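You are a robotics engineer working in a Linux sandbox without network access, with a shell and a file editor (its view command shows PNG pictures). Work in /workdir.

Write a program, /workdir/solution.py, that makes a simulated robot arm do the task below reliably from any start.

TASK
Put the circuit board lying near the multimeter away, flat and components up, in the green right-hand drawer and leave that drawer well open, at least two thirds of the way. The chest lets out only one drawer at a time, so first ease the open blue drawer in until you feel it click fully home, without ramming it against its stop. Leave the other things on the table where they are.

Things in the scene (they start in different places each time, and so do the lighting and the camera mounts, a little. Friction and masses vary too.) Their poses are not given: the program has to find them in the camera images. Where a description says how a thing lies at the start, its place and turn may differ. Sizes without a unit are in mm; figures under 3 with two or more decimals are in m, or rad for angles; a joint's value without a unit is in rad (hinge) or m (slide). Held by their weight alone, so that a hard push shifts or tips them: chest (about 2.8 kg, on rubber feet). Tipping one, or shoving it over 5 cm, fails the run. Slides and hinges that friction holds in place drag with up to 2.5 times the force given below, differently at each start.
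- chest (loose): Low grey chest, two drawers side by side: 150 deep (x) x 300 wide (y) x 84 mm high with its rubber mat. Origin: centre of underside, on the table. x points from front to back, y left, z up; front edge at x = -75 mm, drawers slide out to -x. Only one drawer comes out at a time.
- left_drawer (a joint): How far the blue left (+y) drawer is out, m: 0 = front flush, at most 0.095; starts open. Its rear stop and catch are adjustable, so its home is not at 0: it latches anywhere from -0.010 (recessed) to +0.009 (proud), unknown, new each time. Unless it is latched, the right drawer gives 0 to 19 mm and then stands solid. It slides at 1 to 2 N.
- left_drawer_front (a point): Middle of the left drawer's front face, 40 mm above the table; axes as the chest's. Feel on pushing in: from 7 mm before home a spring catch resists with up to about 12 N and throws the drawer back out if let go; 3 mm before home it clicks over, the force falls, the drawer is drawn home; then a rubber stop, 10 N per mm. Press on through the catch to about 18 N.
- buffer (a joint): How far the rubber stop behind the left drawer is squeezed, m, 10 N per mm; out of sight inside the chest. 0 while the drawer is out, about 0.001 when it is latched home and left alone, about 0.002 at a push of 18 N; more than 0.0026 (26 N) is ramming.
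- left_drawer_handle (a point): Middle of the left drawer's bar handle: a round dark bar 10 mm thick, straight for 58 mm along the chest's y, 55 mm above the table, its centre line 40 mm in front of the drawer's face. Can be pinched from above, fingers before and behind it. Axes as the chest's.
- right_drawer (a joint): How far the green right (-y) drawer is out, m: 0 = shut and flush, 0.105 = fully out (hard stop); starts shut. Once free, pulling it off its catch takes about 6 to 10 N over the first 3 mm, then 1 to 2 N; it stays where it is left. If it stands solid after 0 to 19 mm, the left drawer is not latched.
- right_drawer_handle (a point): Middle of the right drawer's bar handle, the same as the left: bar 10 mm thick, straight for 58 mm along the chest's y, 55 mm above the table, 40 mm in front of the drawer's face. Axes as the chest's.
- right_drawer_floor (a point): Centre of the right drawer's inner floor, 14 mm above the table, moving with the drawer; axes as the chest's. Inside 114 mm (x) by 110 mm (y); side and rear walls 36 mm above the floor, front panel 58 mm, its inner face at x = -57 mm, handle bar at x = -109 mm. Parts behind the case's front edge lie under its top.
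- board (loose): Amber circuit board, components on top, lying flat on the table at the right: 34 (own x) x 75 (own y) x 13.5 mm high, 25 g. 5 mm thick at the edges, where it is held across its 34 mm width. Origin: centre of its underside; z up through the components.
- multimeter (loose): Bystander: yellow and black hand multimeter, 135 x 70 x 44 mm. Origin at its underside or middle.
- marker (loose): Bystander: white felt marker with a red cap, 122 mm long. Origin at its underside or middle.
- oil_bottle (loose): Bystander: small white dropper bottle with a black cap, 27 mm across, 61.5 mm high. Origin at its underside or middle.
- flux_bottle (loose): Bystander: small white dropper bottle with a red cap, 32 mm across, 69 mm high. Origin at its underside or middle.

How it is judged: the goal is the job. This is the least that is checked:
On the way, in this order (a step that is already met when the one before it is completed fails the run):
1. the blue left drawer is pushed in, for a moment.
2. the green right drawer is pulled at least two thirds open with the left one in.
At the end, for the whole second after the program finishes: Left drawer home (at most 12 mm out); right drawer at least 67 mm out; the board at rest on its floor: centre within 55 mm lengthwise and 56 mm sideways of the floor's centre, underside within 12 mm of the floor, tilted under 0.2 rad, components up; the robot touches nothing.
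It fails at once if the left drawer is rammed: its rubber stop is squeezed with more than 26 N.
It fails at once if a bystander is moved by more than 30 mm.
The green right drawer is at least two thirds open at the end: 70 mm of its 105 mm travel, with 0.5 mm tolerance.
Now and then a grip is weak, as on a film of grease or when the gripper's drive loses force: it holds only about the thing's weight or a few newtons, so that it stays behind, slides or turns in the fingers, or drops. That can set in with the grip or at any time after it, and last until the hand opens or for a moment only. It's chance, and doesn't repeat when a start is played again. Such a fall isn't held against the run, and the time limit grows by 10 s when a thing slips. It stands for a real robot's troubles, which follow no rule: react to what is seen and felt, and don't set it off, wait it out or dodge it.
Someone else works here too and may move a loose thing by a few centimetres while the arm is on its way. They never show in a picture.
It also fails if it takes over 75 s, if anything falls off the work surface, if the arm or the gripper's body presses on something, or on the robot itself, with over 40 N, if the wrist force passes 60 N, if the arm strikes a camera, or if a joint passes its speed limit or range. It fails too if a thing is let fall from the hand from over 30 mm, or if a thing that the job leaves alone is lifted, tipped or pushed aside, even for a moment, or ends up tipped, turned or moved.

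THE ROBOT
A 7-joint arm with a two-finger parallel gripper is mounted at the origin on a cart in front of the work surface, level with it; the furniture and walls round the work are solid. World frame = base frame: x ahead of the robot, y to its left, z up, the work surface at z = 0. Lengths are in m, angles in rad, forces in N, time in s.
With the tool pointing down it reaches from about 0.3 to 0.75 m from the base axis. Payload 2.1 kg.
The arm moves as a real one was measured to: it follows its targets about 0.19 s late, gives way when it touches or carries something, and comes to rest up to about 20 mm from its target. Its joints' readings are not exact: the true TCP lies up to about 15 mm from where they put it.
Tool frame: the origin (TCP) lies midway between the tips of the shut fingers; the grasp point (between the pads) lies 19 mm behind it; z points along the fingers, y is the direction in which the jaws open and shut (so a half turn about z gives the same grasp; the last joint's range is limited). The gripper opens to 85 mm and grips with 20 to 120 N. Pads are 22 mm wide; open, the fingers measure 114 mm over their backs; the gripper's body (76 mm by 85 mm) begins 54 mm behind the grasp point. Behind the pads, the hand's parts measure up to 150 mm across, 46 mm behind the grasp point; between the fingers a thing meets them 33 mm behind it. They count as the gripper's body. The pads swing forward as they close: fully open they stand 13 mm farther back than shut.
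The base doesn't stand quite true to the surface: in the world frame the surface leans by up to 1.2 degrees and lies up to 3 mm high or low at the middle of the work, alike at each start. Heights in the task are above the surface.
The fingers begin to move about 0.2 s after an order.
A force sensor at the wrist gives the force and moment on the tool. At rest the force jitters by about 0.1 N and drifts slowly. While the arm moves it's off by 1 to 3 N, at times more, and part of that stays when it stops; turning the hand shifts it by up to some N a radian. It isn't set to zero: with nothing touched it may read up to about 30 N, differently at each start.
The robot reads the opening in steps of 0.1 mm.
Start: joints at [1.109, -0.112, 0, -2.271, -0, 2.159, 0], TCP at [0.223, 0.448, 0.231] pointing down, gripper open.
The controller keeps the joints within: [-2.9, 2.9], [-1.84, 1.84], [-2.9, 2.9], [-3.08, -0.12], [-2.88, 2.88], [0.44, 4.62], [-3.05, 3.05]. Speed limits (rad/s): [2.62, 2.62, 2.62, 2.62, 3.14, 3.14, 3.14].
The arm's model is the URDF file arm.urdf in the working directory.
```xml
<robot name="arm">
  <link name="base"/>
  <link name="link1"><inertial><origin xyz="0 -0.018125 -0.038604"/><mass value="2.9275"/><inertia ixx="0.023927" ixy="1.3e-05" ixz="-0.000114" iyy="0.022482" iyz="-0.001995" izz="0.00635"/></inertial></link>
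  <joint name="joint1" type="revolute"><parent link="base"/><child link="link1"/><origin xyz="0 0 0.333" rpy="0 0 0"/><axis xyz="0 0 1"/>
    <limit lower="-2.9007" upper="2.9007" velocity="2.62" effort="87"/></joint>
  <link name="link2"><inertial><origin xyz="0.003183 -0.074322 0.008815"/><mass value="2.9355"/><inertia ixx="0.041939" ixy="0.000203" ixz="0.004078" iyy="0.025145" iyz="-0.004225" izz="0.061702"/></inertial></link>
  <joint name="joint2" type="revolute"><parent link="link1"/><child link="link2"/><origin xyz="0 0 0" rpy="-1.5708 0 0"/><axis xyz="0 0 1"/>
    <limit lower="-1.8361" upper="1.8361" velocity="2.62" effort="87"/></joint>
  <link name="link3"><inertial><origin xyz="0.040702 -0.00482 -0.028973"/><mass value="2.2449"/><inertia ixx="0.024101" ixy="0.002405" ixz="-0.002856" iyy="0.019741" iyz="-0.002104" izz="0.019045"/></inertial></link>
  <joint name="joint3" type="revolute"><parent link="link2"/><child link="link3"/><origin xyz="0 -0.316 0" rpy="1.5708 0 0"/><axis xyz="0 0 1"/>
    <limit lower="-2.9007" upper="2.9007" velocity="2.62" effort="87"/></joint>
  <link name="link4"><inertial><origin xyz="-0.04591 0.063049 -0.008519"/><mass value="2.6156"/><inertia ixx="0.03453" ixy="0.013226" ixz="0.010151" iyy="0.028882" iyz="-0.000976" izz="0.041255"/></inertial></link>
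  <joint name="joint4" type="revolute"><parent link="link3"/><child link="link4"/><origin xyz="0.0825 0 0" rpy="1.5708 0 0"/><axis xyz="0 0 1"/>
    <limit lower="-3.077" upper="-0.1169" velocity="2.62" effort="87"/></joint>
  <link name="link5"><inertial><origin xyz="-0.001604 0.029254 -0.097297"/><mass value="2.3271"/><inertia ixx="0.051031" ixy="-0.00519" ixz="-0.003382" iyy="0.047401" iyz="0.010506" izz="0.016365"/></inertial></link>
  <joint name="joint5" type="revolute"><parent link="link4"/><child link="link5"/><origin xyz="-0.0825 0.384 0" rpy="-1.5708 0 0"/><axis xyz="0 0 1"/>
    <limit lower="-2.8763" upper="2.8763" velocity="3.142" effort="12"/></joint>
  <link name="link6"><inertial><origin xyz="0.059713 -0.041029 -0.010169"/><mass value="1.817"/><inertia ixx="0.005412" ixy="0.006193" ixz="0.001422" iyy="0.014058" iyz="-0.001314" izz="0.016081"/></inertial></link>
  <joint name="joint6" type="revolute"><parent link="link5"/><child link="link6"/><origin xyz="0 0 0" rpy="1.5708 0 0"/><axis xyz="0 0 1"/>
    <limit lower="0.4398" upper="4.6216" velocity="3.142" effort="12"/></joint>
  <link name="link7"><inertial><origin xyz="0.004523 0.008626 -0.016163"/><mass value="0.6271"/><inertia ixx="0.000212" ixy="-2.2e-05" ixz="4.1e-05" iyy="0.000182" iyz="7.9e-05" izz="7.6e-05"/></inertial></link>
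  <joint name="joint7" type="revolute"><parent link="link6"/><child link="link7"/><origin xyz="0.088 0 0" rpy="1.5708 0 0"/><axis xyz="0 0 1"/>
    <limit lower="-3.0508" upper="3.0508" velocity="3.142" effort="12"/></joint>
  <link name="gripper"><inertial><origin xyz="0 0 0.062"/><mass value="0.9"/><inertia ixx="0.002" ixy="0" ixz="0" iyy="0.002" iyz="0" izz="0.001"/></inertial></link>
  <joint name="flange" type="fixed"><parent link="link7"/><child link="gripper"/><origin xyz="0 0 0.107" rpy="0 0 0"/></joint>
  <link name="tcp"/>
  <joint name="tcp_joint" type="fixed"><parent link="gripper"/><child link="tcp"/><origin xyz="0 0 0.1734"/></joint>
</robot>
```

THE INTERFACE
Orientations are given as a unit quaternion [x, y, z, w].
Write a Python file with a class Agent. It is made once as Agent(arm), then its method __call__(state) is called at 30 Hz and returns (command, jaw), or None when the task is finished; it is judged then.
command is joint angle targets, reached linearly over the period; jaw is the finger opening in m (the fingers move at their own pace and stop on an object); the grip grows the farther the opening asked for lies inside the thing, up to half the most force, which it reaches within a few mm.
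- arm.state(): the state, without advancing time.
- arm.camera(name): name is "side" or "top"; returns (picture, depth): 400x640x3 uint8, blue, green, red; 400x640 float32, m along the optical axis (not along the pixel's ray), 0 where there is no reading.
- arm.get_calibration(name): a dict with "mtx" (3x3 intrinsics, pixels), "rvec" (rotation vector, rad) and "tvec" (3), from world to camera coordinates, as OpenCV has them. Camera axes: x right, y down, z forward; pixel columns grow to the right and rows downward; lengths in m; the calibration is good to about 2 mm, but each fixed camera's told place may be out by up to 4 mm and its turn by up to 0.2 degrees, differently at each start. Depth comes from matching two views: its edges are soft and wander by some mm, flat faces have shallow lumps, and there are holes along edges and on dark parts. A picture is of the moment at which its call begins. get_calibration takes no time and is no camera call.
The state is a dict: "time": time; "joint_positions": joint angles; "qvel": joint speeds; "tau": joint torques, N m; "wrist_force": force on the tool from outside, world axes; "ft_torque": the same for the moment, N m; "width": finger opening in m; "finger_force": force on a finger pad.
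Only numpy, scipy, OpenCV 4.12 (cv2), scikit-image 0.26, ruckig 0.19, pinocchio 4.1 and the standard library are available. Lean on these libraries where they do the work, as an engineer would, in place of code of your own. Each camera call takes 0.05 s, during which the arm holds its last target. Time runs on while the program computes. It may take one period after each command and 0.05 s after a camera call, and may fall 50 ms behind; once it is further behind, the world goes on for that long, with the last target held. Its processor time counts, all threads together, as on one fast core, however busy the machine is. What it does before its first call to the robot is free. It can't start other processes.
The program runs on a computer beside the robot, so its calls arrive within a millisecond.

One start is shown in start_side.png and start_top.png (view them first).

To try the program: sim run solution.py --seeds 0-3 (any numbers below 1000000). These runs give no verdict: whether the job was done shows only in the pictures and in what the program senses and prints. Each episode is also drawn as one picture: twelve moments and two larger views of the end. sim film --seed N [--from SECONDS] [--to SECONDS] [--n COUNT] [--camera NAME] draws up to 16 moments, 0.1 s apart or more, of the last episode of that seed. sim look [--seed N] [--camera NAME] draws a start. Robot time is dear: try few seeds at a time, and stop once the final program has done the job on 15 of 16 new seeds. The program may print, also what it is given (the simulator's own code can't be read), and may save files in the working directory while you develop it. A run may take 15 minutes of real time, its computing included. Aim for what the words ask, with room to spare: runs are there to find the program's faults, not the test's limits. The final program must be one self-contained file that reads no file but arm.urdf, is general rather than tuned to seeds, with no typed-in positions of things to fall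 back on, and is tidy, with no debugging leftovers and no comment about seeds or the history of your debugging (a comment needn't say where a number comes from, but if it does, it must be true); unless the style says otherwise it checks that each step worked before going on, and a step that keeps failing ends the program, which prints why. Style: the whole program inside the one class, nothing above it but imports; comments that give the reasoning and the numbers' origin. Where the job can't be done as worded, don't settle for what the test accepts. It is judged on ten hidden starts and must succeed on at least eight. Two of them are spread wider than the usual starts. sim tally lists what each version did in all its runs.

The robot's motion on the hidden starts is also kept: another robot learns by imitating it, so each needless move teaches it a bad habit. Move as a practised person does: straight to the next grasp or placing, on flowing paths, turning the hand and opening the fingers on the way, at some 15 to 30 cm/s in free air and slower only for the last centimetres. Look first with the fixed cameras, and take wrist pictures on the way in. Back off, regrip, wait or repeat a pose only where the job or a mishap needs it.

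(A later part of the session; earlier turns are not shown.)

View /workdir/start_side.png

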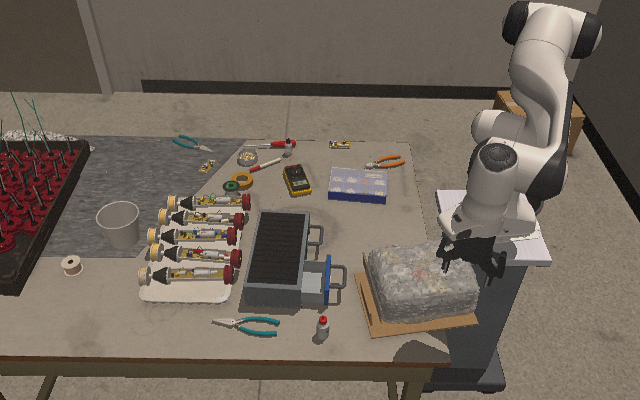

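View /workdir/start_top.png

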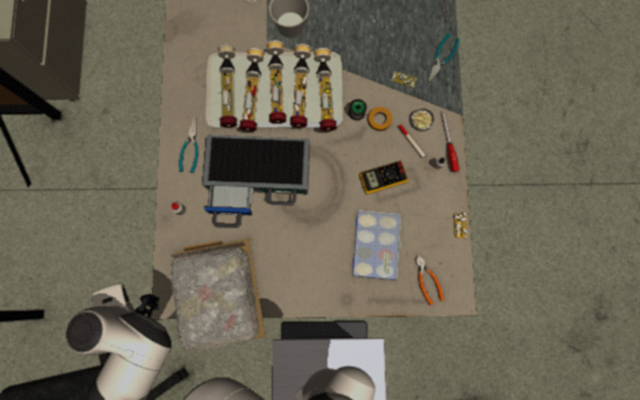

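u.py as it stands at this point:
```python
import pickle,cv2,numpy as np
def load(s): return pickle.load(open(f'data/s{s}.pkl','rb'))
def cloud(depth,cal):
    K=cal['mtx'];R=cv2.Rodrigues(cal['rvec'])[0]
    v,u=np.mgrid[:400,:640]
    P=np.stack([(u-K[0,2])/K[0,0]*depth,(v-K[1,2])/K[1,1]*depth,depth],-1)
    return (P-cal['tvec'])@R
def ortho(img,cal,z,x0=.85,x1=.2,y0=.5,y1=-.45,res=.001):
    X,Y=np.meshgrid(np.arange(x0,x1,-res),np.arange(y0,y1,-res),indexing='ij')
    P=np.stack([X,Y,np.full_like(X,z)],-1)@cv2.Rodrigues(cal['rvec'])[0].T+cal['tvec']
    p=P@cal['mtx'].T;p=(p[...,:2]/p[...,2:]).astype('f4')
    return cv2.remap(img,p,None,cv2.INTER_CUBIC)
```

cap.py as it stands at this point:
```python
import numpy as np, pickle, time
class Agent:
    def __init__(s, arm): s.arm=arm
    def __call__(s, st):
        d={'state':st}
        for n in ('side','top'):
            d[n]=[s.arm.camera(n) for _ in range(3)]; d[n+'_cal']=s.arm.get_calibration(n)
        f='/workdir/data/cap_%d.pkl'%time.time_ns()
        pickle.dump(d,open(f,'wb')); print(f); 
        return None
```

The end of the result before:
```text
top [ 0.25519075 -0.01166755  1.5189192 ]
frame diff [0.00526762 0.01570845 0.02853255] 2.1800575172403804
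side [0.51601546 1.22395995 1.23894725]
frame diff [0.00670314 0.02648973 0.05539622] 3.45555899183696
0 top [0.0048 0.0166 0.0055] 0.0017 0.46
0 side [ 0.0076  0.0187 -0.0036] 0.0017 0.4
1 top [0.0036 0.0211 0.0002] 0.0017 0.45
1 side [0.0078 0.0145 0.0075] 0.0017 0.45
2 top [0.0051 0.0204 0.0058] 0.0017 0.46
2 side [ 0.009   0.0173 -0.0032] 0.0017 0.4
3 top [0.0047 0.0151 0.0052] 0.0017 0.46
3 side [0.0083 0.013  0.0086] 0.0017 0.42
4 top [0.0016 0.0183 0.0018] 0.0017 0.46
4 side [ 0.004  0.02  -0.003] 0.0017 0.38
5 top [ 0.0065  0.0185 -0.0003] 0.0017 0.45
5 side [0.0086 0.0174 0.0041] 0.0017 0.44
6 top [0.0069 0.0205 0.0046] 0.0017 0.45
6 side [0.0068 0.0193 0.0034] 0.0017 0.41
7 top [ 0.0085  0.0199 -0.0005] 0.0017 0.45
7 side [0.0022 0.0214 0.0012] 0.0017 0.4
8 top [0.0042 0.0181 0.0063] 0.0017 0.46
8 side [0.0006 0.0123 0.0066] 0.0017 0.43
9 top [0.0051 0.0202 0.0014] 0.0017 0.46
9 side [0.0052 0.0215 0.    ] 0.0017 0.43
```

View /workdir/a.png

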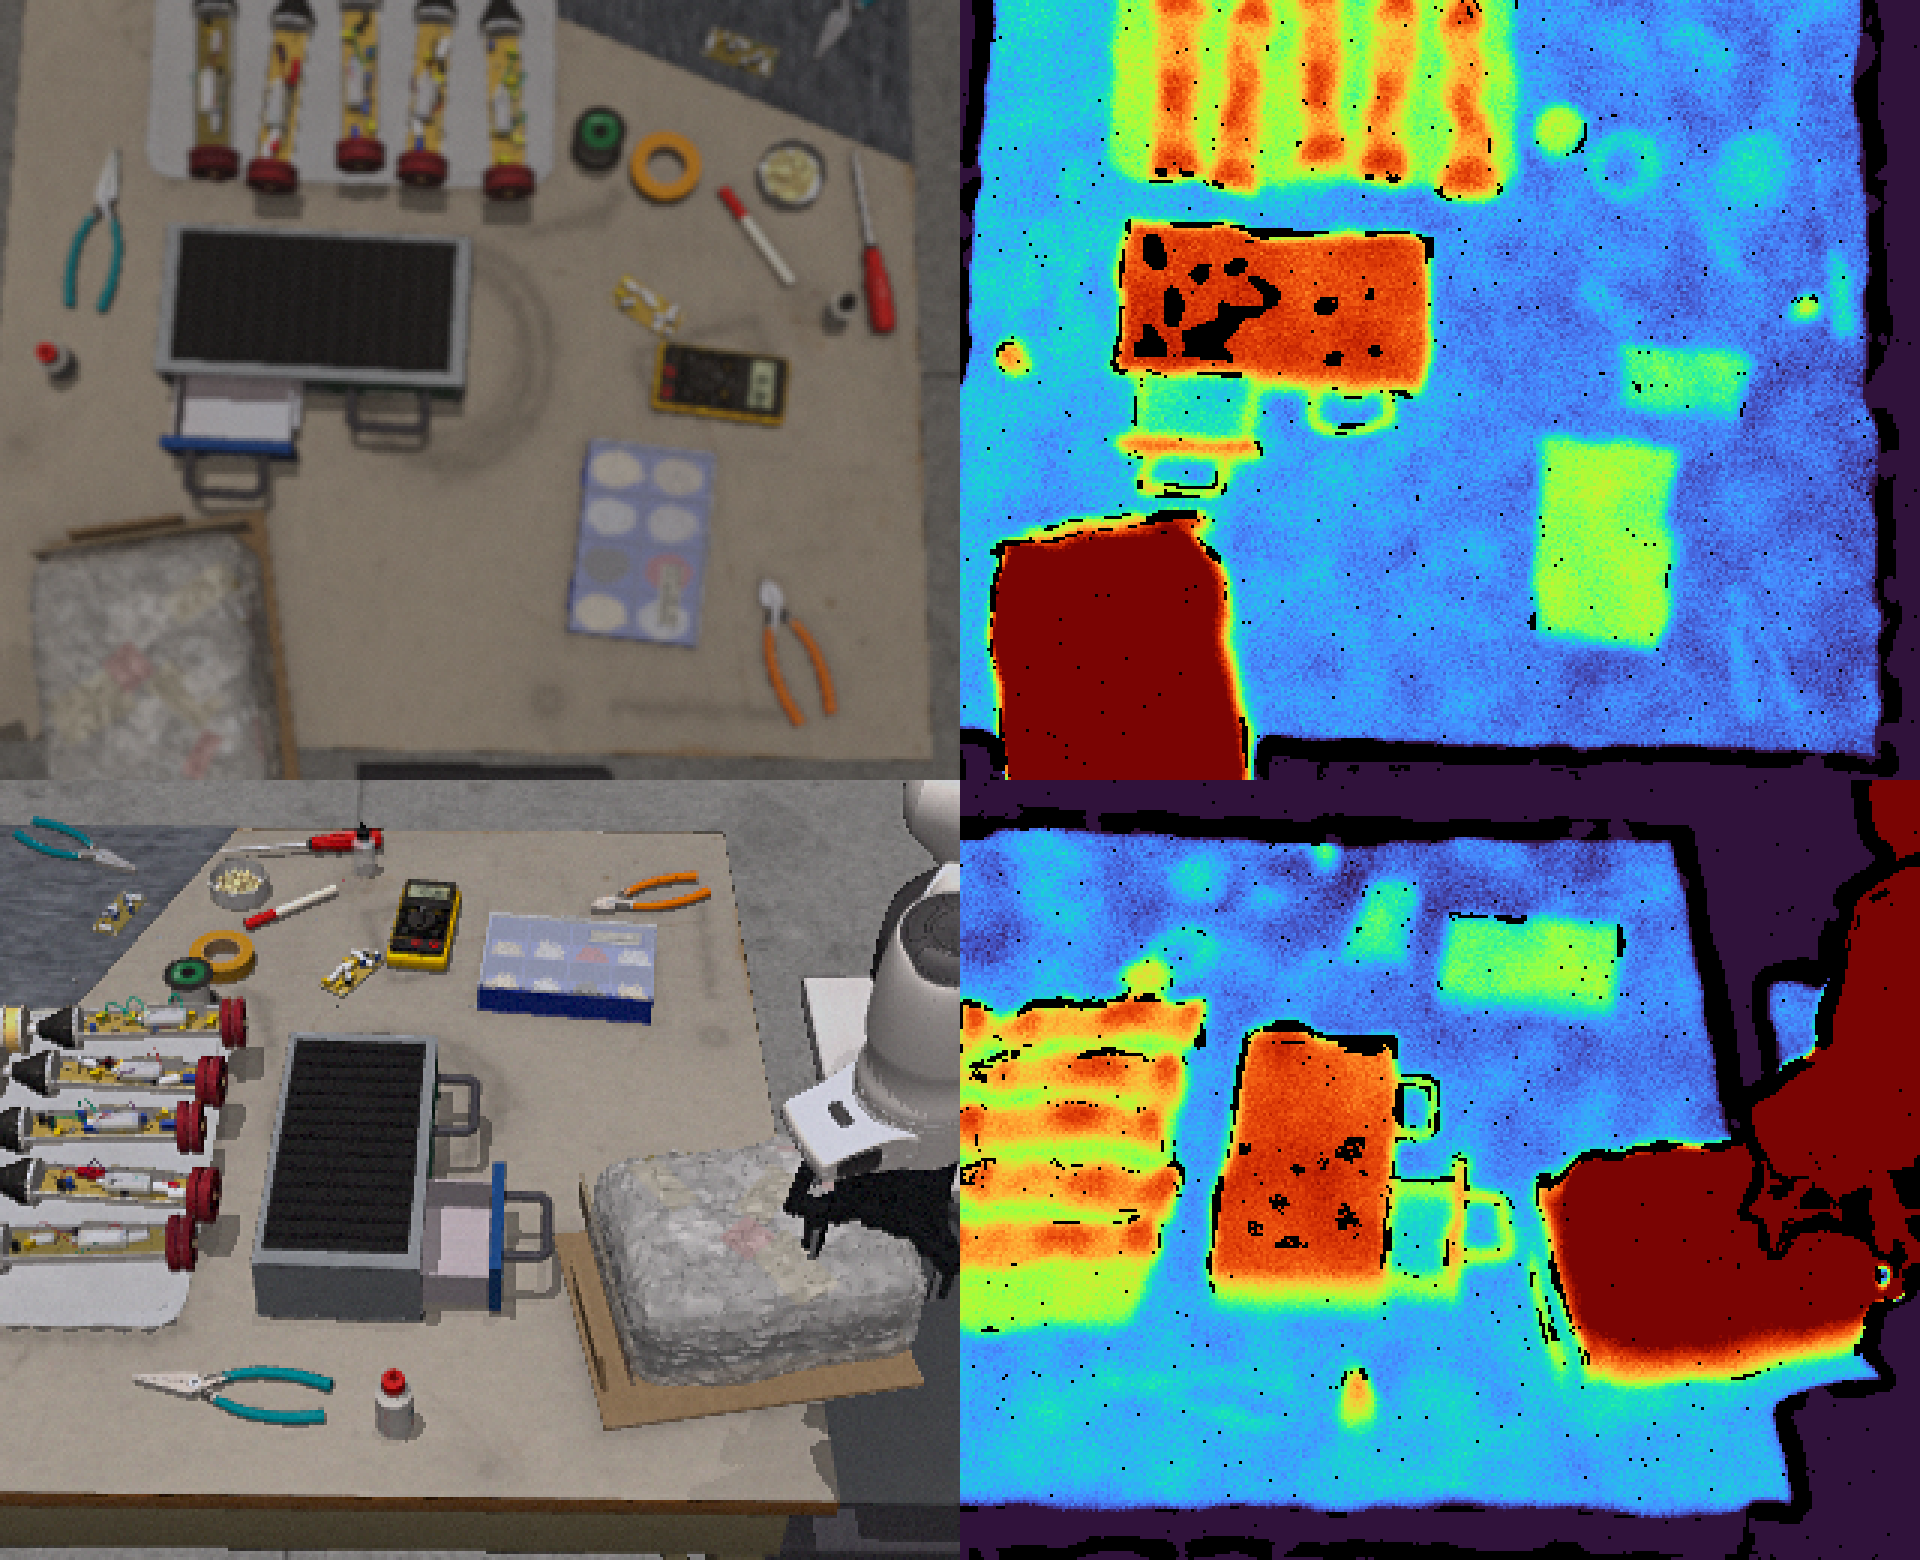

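```bash
cd /workdir; python - <<'E'
from u import *
from scipy.stats import binned_statistic_2d as b2
Ps=[]
for s in range(20):
    d=load(s)
    for img,dep in d['top']:
        P=cloud(dep,d['top_cal'])[dep>0];P[:,2]-=.0025+.005*(P[:,0]-.5)+.0185*P[:,1];Ps.append(P[(P[:,0]>.1)&(P[:,0]<.5)&(abs(P[:,1])<.5)])
P=np.vstack(Ps)
xs=np.arange(.14,.46,.01);ys=np.arange(.1,.48,.02)
H=b2(P[:,0],P[:,1],P[:,2],'median',[xs,ys]).statistic
np.set_printoptions(linewidth=200)
print('    ',(ys[:-1][::-1]*1000+10).round().astype(int))
for x,h in zip(xs[:-1][::-1],H[::-1]):print(int(x*1000+5),np.nan_to_num(h[::-1]*1000).clip(-9).astype(int))
d=load(6)
cv2.imwrite('a.png',np.vstack([np.hstack([ortho(np.mean([f[0] for f in d[n]],0).astype('u1'),d[n+'_cal'],z,*r,res=.0005) for n in('top','side')]) for z,r in((.09,(.72,.36,.4,-.02)),(.003,(.68,.42,-.05,-.47)))]))
E
sim look --seed 6 --camera wrist; sim look --seed 6
```

View /workdir/a.png

```text
     [450 430 410 390 370 350 330 310 290 270 250 230 210 190 170 150 130 110]
445 [ 0  0  0  0  0  0  2  1  0  2  2  0  0  0  0  0 -1 -1]
435 [ 0  0  0  2  4 10 18 16  8 14 12  2  0 -1  0  0 -1 -1]
425 [ 0  1  8 13 28 39 47 49 37 53 57  5  0 -1 -1  0  0 -1]
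415 [ 0  5 30 43 50 55 61 72 82 87 77  7 -1 -1 -1  0  0 -1]
405 [  7  18  42  57  67  81  90  97 101 105  96  10   0  -1  -1   0   0   0]
395 [ 19  53  74  87  96 102 108 113 115 119 116  43   0  -1  -1   0   0   0]
385 [ 19  71  96 110 114 118 121 123 124 125 124  91   0  -1  -1  -1   0  -1]
375 [ 18  79 111 121 123 125 127 128 128 128 127 104   1  -1  -1  -1  -1  -1]
365 [ 22  87 119 127 127 128 130 130 129 129 128 109   3  -1  -1  -1  -1   0]
355 [ 22  91 123 130 129 129 130 131 130 129 128 112   5   0  -1  -2  -1   0]
345 [ 20  93 123 130 130 129 130 131 130 128 128 115   7  -1  -1  -1  -1   0]
335 [ 18  90 124 131 131 130 129 131 130 128 127 118  19   0   0   0  -1   0]
325 [ 16  90 124 131 131 129 130 131 129 128 128 120  30   0   0   0  -1   0]
315 [ 15  89 123 131 130 129 130 131 129 129 128 121  42   0   0   0  -1   0]
305 [ 36  83 121 130 131 130 131 131 129 129 128 122  59   0   0   0   0   0]
295 [416  94 118 130 132 131 131 131 129 129 128 122  72   0  -1  -1  -1   0]
285 [421 418 115 130 132 131 131 131 130 129 128 123  79   0  -1   0   0  -1]
275 [425 419 298 129 133 132 132 131 130 129 129 125  88   0  -1   0   0  -1]
265 [434 431 300 129 133 133 133 131 132 130 130 127  97   1   0   0   0   0]
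255 [517 494 469 129 133 133 133 132 133 132 131 129 108   3   0   0   0   0]
245 [568 565 532 506 142 134 133 133 134 133 132 131 116   4   0   0   0   0]
235 [570 573 559 531 518 147 133 134 134 134 134 133 121   8   0   0   0   0]
225 [571 575 568 546 533 519 136 133 134 135 135 134 125  13  -2  -2  -2  -2]
215 [573 576 570 554 541 533 511 132 133 135 137 135 129  57  -9  -9  -9  -9]
205 [574 576 569 557 546 539 520 132 133 135 138 137 131 104  -9  -9  -9  -9]
195 [573 573 565 556 547 541 525 132 133 135 137 137 131 105  -9  -9  -9  -9]
185 [554 556 550 552 547 540 524 132 133 135 136 136 131  99  -9  -9  -9  -9]
175 [491 506 537 546 545 537 519 132 134 134 134 133 127  71  -9  -9  -9  -9]
165 [447 509 539 545 545 534 508 132 133 131 127 123 113   3  -9  -9  -9  -9]
155 [468 521 541 546 544 532 498 129 128 124 103  38  -9  -9  -9  -9  -9  -9]
145 [489 531 543 547 544 527 127 120 115 102  -9   7 655 657 655  -9  -9  -9]
picture: /workdir/pics/look_2.png
Traceback (most recent call last):
  File "<stdin>", line 15, in <module>
ValueError: all the input array dimensions except for the concatenation axis must match exactly, but along dimension 1, the array at index 0 has size 1682 and the array at index 1 has size 1680
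refused: cameras: side, top
```

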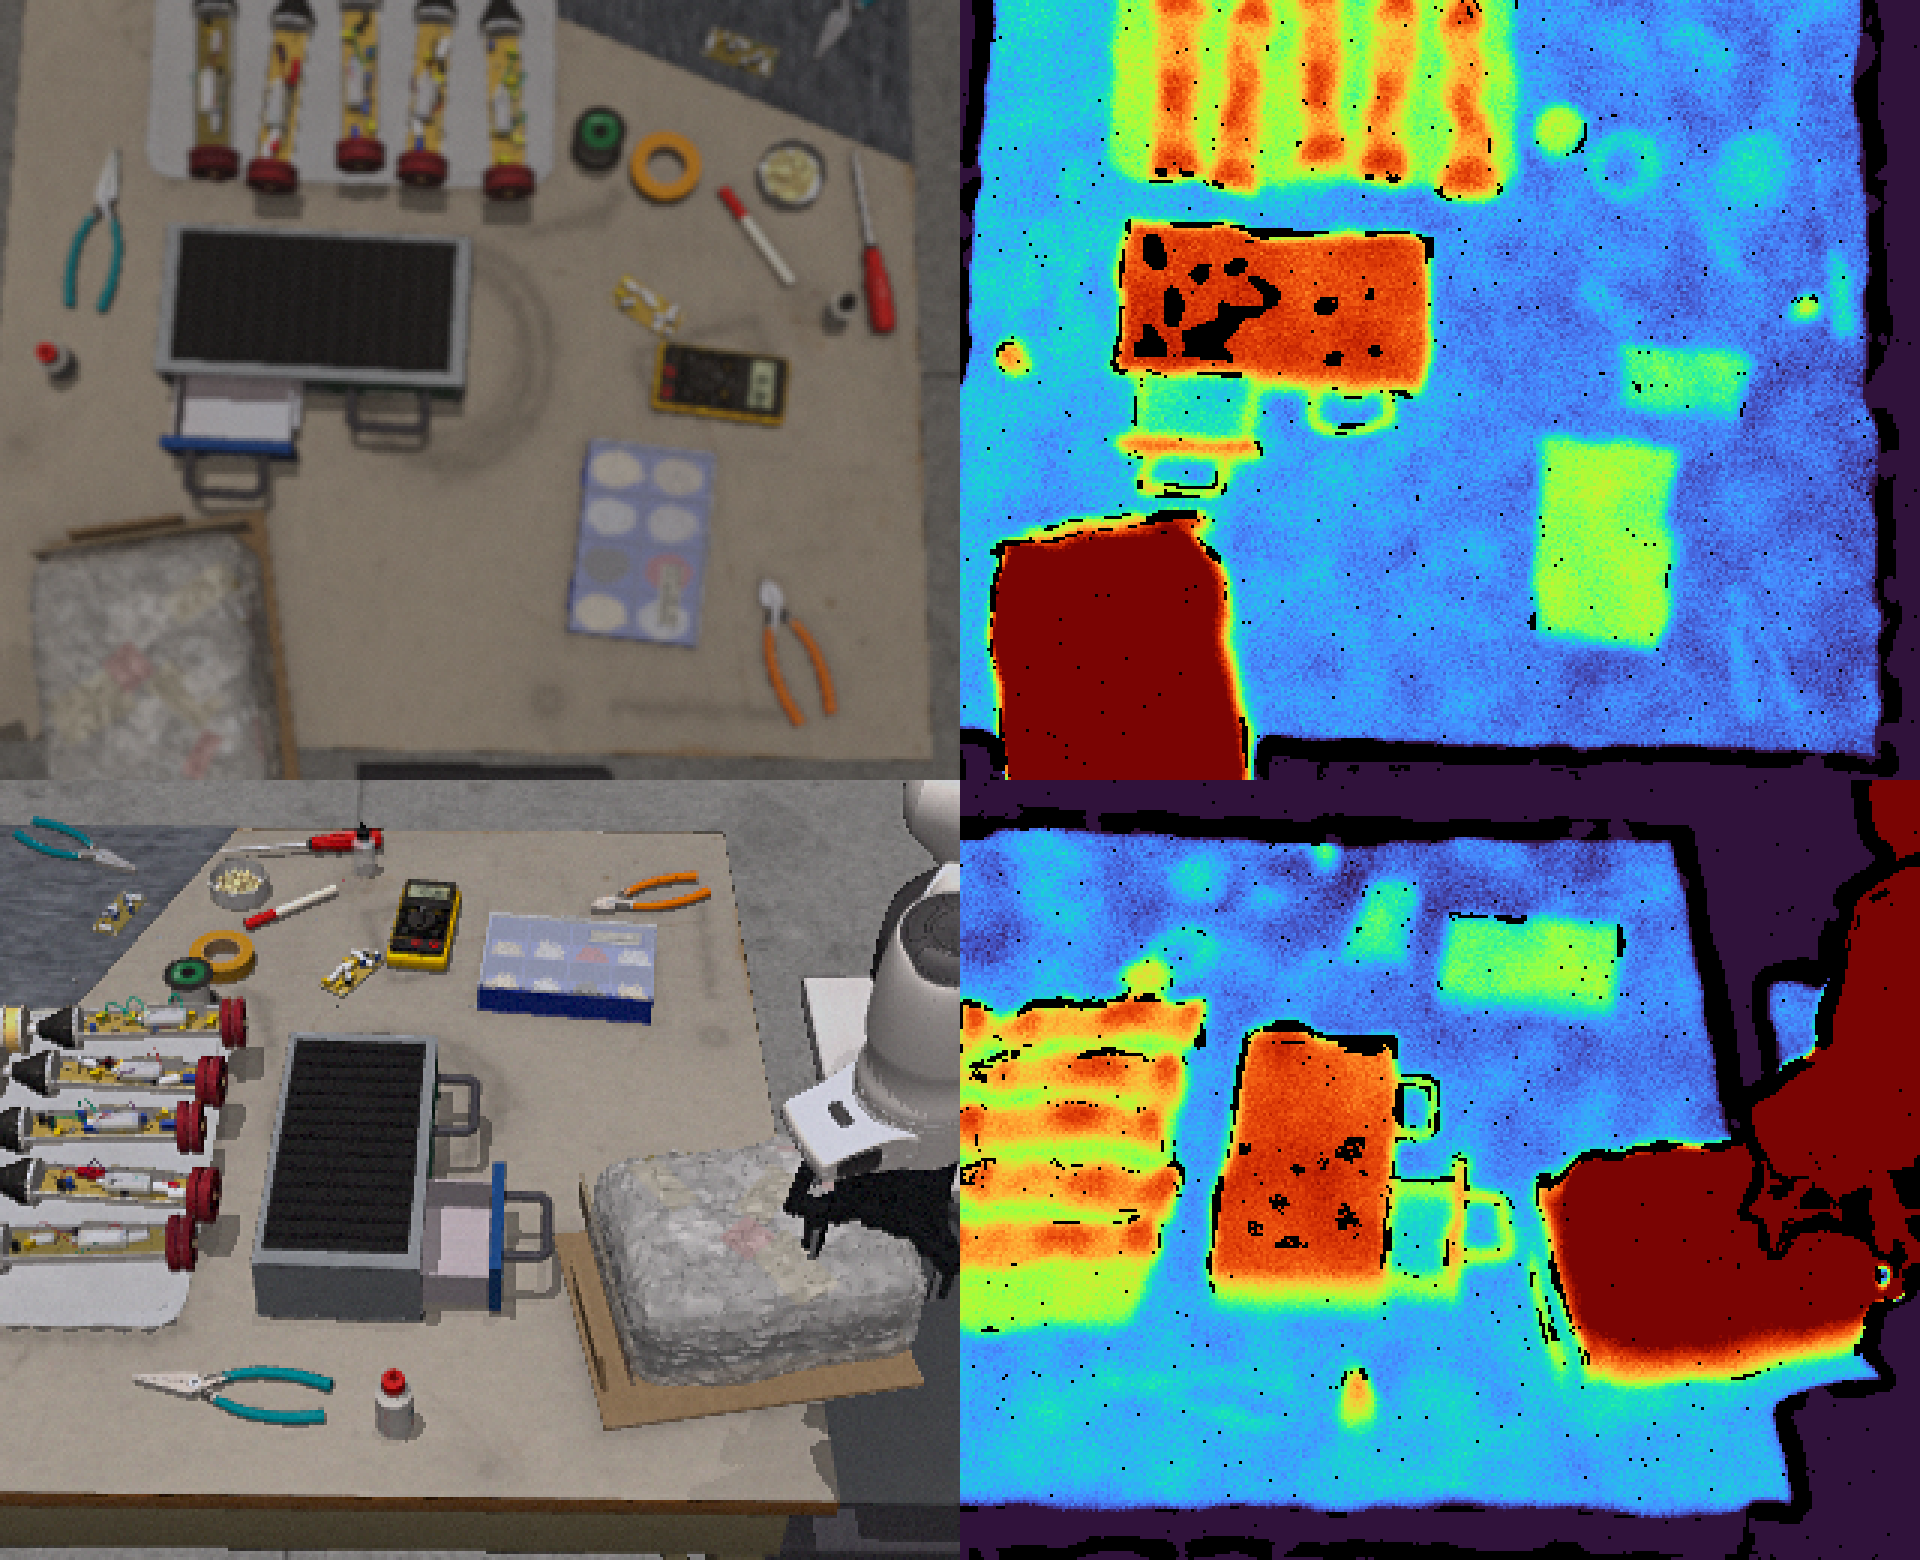

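```bash
cd /workdir; cat > ex1.py <<'E'
import numpy as np, pickle, time, pinocchio as pin
class Agent:
    def __init__(s, arm):
        s.arm=arm; s.m=pin.buildModelFromUrdf('arm.urdf'); s.d=s.m.createData(); s.f=s.m.getFrameId('tcp'); s.g=s.run(); s.log=[]; s.pics=[]
    def ik(s,p,a,q):
        R=np.array([[np.cos(a),np.sin(a),0],[np.sin(a),-np.cos(a),0],[0,0,-1]])
        for _ in range(4):
            J=pin.computeFrameJacobian(s.m,s.d,q,s.f,pin.LOCAL_WORLD_ALIGNED);pin.framesForwardKinematics(s.m,s.d,q);T=s.d.oMf[s.f]
            e=np.r_[p-T.translation,pin.log3(R@T.rotation.T)]
            q=q+np.linalg.solve(np.vstack([J,[0,0,1,0,0,0,0]]),np.r_[e,-q[2]])
        return q
    def snap(s):
        s.pics.append((s.arm.state(),{n:s.arm.camera(n) for n in('side','top')}))
    def run(s):
        s.snap()
        q=s.st['joint_positions'];cur=np.array([.223,.448,.231,1.109])
        for g,T,jaw in(([.46,.27,.17,1.57],1.6,0.),([.40,.08,.15,1.57],1.2,.03),([.40,.08,.05,1.57],1.,.03),([.40,.08,.12,0],1.6,.034),([.5,-.33,.12,0],2,.06)):
            g=np.array(g);n=int(T*30)
            for i in range(n+40):
                u=min(1,(i+1)/n);x=cur+(g-cur)*(10*u**3-15*u**4+6*u**5);q=s.ik(x[:3],x[3],q)
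                yield q,jaw
            cur=g;s.snap()
        f='/workdir/data/cap_%d.pkl'%time.time_ns()
        pickle.dump(dict(log=s.log,pics=s.pics,cal={n:s.arm.get_calibration(n) for n in('side','top')}),open(f,'wb')); print(f)
    def __call__(s, st):
        s.st=st;r=next(s.g,None)
        if r: s.log.append((st,r))
        return r
E
cat > mv.py <<'E'
import re,os,sys
t=sys.stdin.read();print(re.sub(r' */workdir/data/cap_\d+.pkl\n','',t))
for b in re.split(r'(?m)^seed ',t)[1:]:
    m=re.search(r'/workdir/data/cap_\d+.pkl',b)
    if m: os.rename(m[0],f'data/{sys.argv[1]}{b.split(":")[0]}.pkl')
E
sim run ex1.py --seeds 0-2 | python mv.py e
cat >> u.py <<'E'
import pinocchio as pin
M=pin.buildModelFromUrdf('arm.urdf');D=M.createData();F=M.getFrameId('tcp')
def fk(q): pin.framesForwardKinematics(M,D,np.array(q));return D.oMf[F].copy()
def proj(P,cal): return cv2.projectPoints(np.array(P,float).reshape(-1,3),cal['rvec'],cal['tvec'],cal['mtx'],None)[0][:,0]
def plot(panels,fn='a.png',W=1700,H=260):
    out=[]
    for title,t,Y in panels:
        Y=np.array(Y).reshape(len(t),-1);im=np.full((H,W,3),255,'u1');lo,hi=Y.min(),Y.max()+1e-9
        fx=lambda a:70+(a-t[0])/(t[-1]-t[0])*(W-80);fy=lambda a:H-20-(a-lo)/(hi-lo)*(H-40)
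        for a in np.linspace(lo,hi,6): cv2.line(im,(70,int(fy(a))),(W,int(fy(a))),(225,)*3);cv2.putText(im,'%.4g'%a,(2,int(fy(a))),0,.42,0)
        for a in np.arange(np.ceil(t[0]),t[-1],1): cv2.line(im,(int(fx(a)),0),(int(fx(a)),H),(225,)*3);cv2.putText(im,'%g'%a,(int(fx(a)),H-4),0,.42,0)
        for y,c in zip(Y.T,[(0,0,220),(0,160,0),(220,0,0),(0,170,220),(200,0,200),(180,180,0),(0,0,0)]): cv2.polylines(im,[np.c_[fx(t),fy(y)].astype('i4')],False,c,1,16)
        cv2.putText(im,title,(90,14),0,.5,0);out.append(im)
    cv2.imwrite(fn,np.vstack(out))
E
python - <<'E'
from u import *
np.set_printoptions(precision=1,suppress=True,linewidth=160)
rows=[]
for s in range(3):
    d=pickle.load(open(f'data/e{s}.pkl','rb'));L=d['log']
    t=np.array([a['time'] for a,b in L]);q=np.array([a['joint_positions'] for a,b in L]);c=np.array([b[0] for a,b in L])
    p=np.array([fk(a).translation for a in q]);pc=np.array([fk(a).translation for a in c])
    if s==0: plot([('p',t,np.c_[p,pc]),('err mm',t,(p-pc)*1e3),('qerr mrad',t,(q-c).clip(-.05,.05)*1e3),('F',t,[a['wrist_force']-L[0][0]['wrist_force'] for a,b in L]),('w',t,[[a['width'],b[1]] for a,b in L])])
    row=[]
    for st,ims in d['pics']:
        i=min(np.searchsorted(t,st['time'])-1,len(t)-1);print(s,(q-c)[i]*1e3,(p-pc)[i]*1e3)
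        T=fk(st['joint_positions']);w=st['width']/2;back=.0572-np.sqrt(.0575**2-(w-.0057)**2)
        uv=proj([T.act(np.array([0,y,-back])) for y in(-w,w)],d['cal']['side']);o=(uv.mean(0)-[40,70]).astype(int)
        im=cv2.resize(ims['side'][0][o[1]:o[1]+90,o[0]:o[0]+80],None,fx=4,fy=4,interpolation=cv2.INTER_NEAREST)
        for a in uv: cv2.circle(im,tuple(((a-o+.5)*4).astype(int)),2,(0,0,255),-1)
        row.append(im)
    rows.append(np.hstack(row))
cv2.imwrite('b.png',np.vstack(rows))
cv2.imwrite('c.png',np.vstack([np.hstack([d['pics'][i][1][n][0] for i in(1,3,5)]) for n in('side','top')]))
E
```

View /workdir/a.png

View /workdir/b.png

View /workdir/c.png

```text
seed 0: ran (15.97 s)
  peaks (forces smoothed over 0.04 s; joint_speed as a share of its limit): {'wrist_N': 1.47, 'joint_speed': 0.56}
  printed:
seed 1: ran (15.97 s)
  peaks (forces smoothed over 0.04 s; joint_speed as a share of its limit): {'wrist_N': 1.47, 'joint_speed': 0.56}
  printed:
seed 2: ran (15.97 s)
  peaks (forces smoothed over 0.04 s; joint_speed as a share of its limit): {'wrist_N': 1.47, 'joint_speed': 0.56}; upsets: ['board was moved 19 mm at 12.5 s']
  printed:
seed 0 drawn, picture: /workdir/pics/film_23_0.png
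seed 1 drawn, picture: /workdir/pics/film_23_1.png
seed 2 drawn, picture: /workdir/pics/film_23_2.png
3 run

0 [  7.5  -5.3  -7.  -24.8   0.   35.1  17.3] [-1.   0.7 -4.2]
0 [  7.7  -8.   -6.8 -14.1   0.  -10.9  17.3] [-7.5 -3.9 -2.7]
0 [  8.3  23.5  -7.1  21.3   0.  -27.   17.4] [-1.2  0.7 -3.3]
0 [  8.3   2.9  -7.1  -2.8   0.  -16.   17.4] [-7.  -0.9 -3.4]
0 [  8.3  17.5  -7.1  -8.8   0.   37.8 -18.9] [ 1.8  1.2 -7.1]
0 [  7.5  -5.3  -7.  -24.8   0.   35.1  17.3] [-1.   0.7 -4.2]
1 [  7.5  -5.3  -7.  -24.9   0.   35.1  17.3] [-1.   0.7 -4.2]
1 [  7.7  -8.   -6.8 -14.1   0.  -10.9  17.3] [-7.5 -3.9 -2.7]
1 [  8.3  23.5  -7.1  21.3   0.  -27.   17.4] [-1.2  0.7 -3.3]
1 [  8.3   2.9  -7.1  -2.8   0.  -16.   17.4] [-7.  -0.9 -3.4]
1 [  8.3  17.5  -7.1  -8.8   0.   37.8 -18.9] [ 1.8  1.2 -7.1]
1 [  7.5  -5.3  -7.  -24.9   0.   35.1  17.3] [-1.   0.7 -4.2]
2 [  7.5  -5.3  -7.  -24.8   0.   35.1  17.3] [-1.   0.7 -4.2]
2 [  7.7  -8.   -6.8 -14.1   0.  -10.9  17.3] [-7.5 -3.9 -2.7]
2 [  8.3  23.5  -7.1  21.3   0.  -27.   17.4] [-1.2  0.7 -3.3]
2 [  8.3   2.8  -7.1  -2.8   0.  -16.   17.4] [-7.  -0.9 -3.4]
2 [  8.3  17.5  -7.1  -8.8   0.   37.8 -18.9] [ 1.8  1.2 -7.1]
2 [  7.5  -5.3  -7.  -24.8   0.   35.1  17.3] [-1.   0.7 -4.2]
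```

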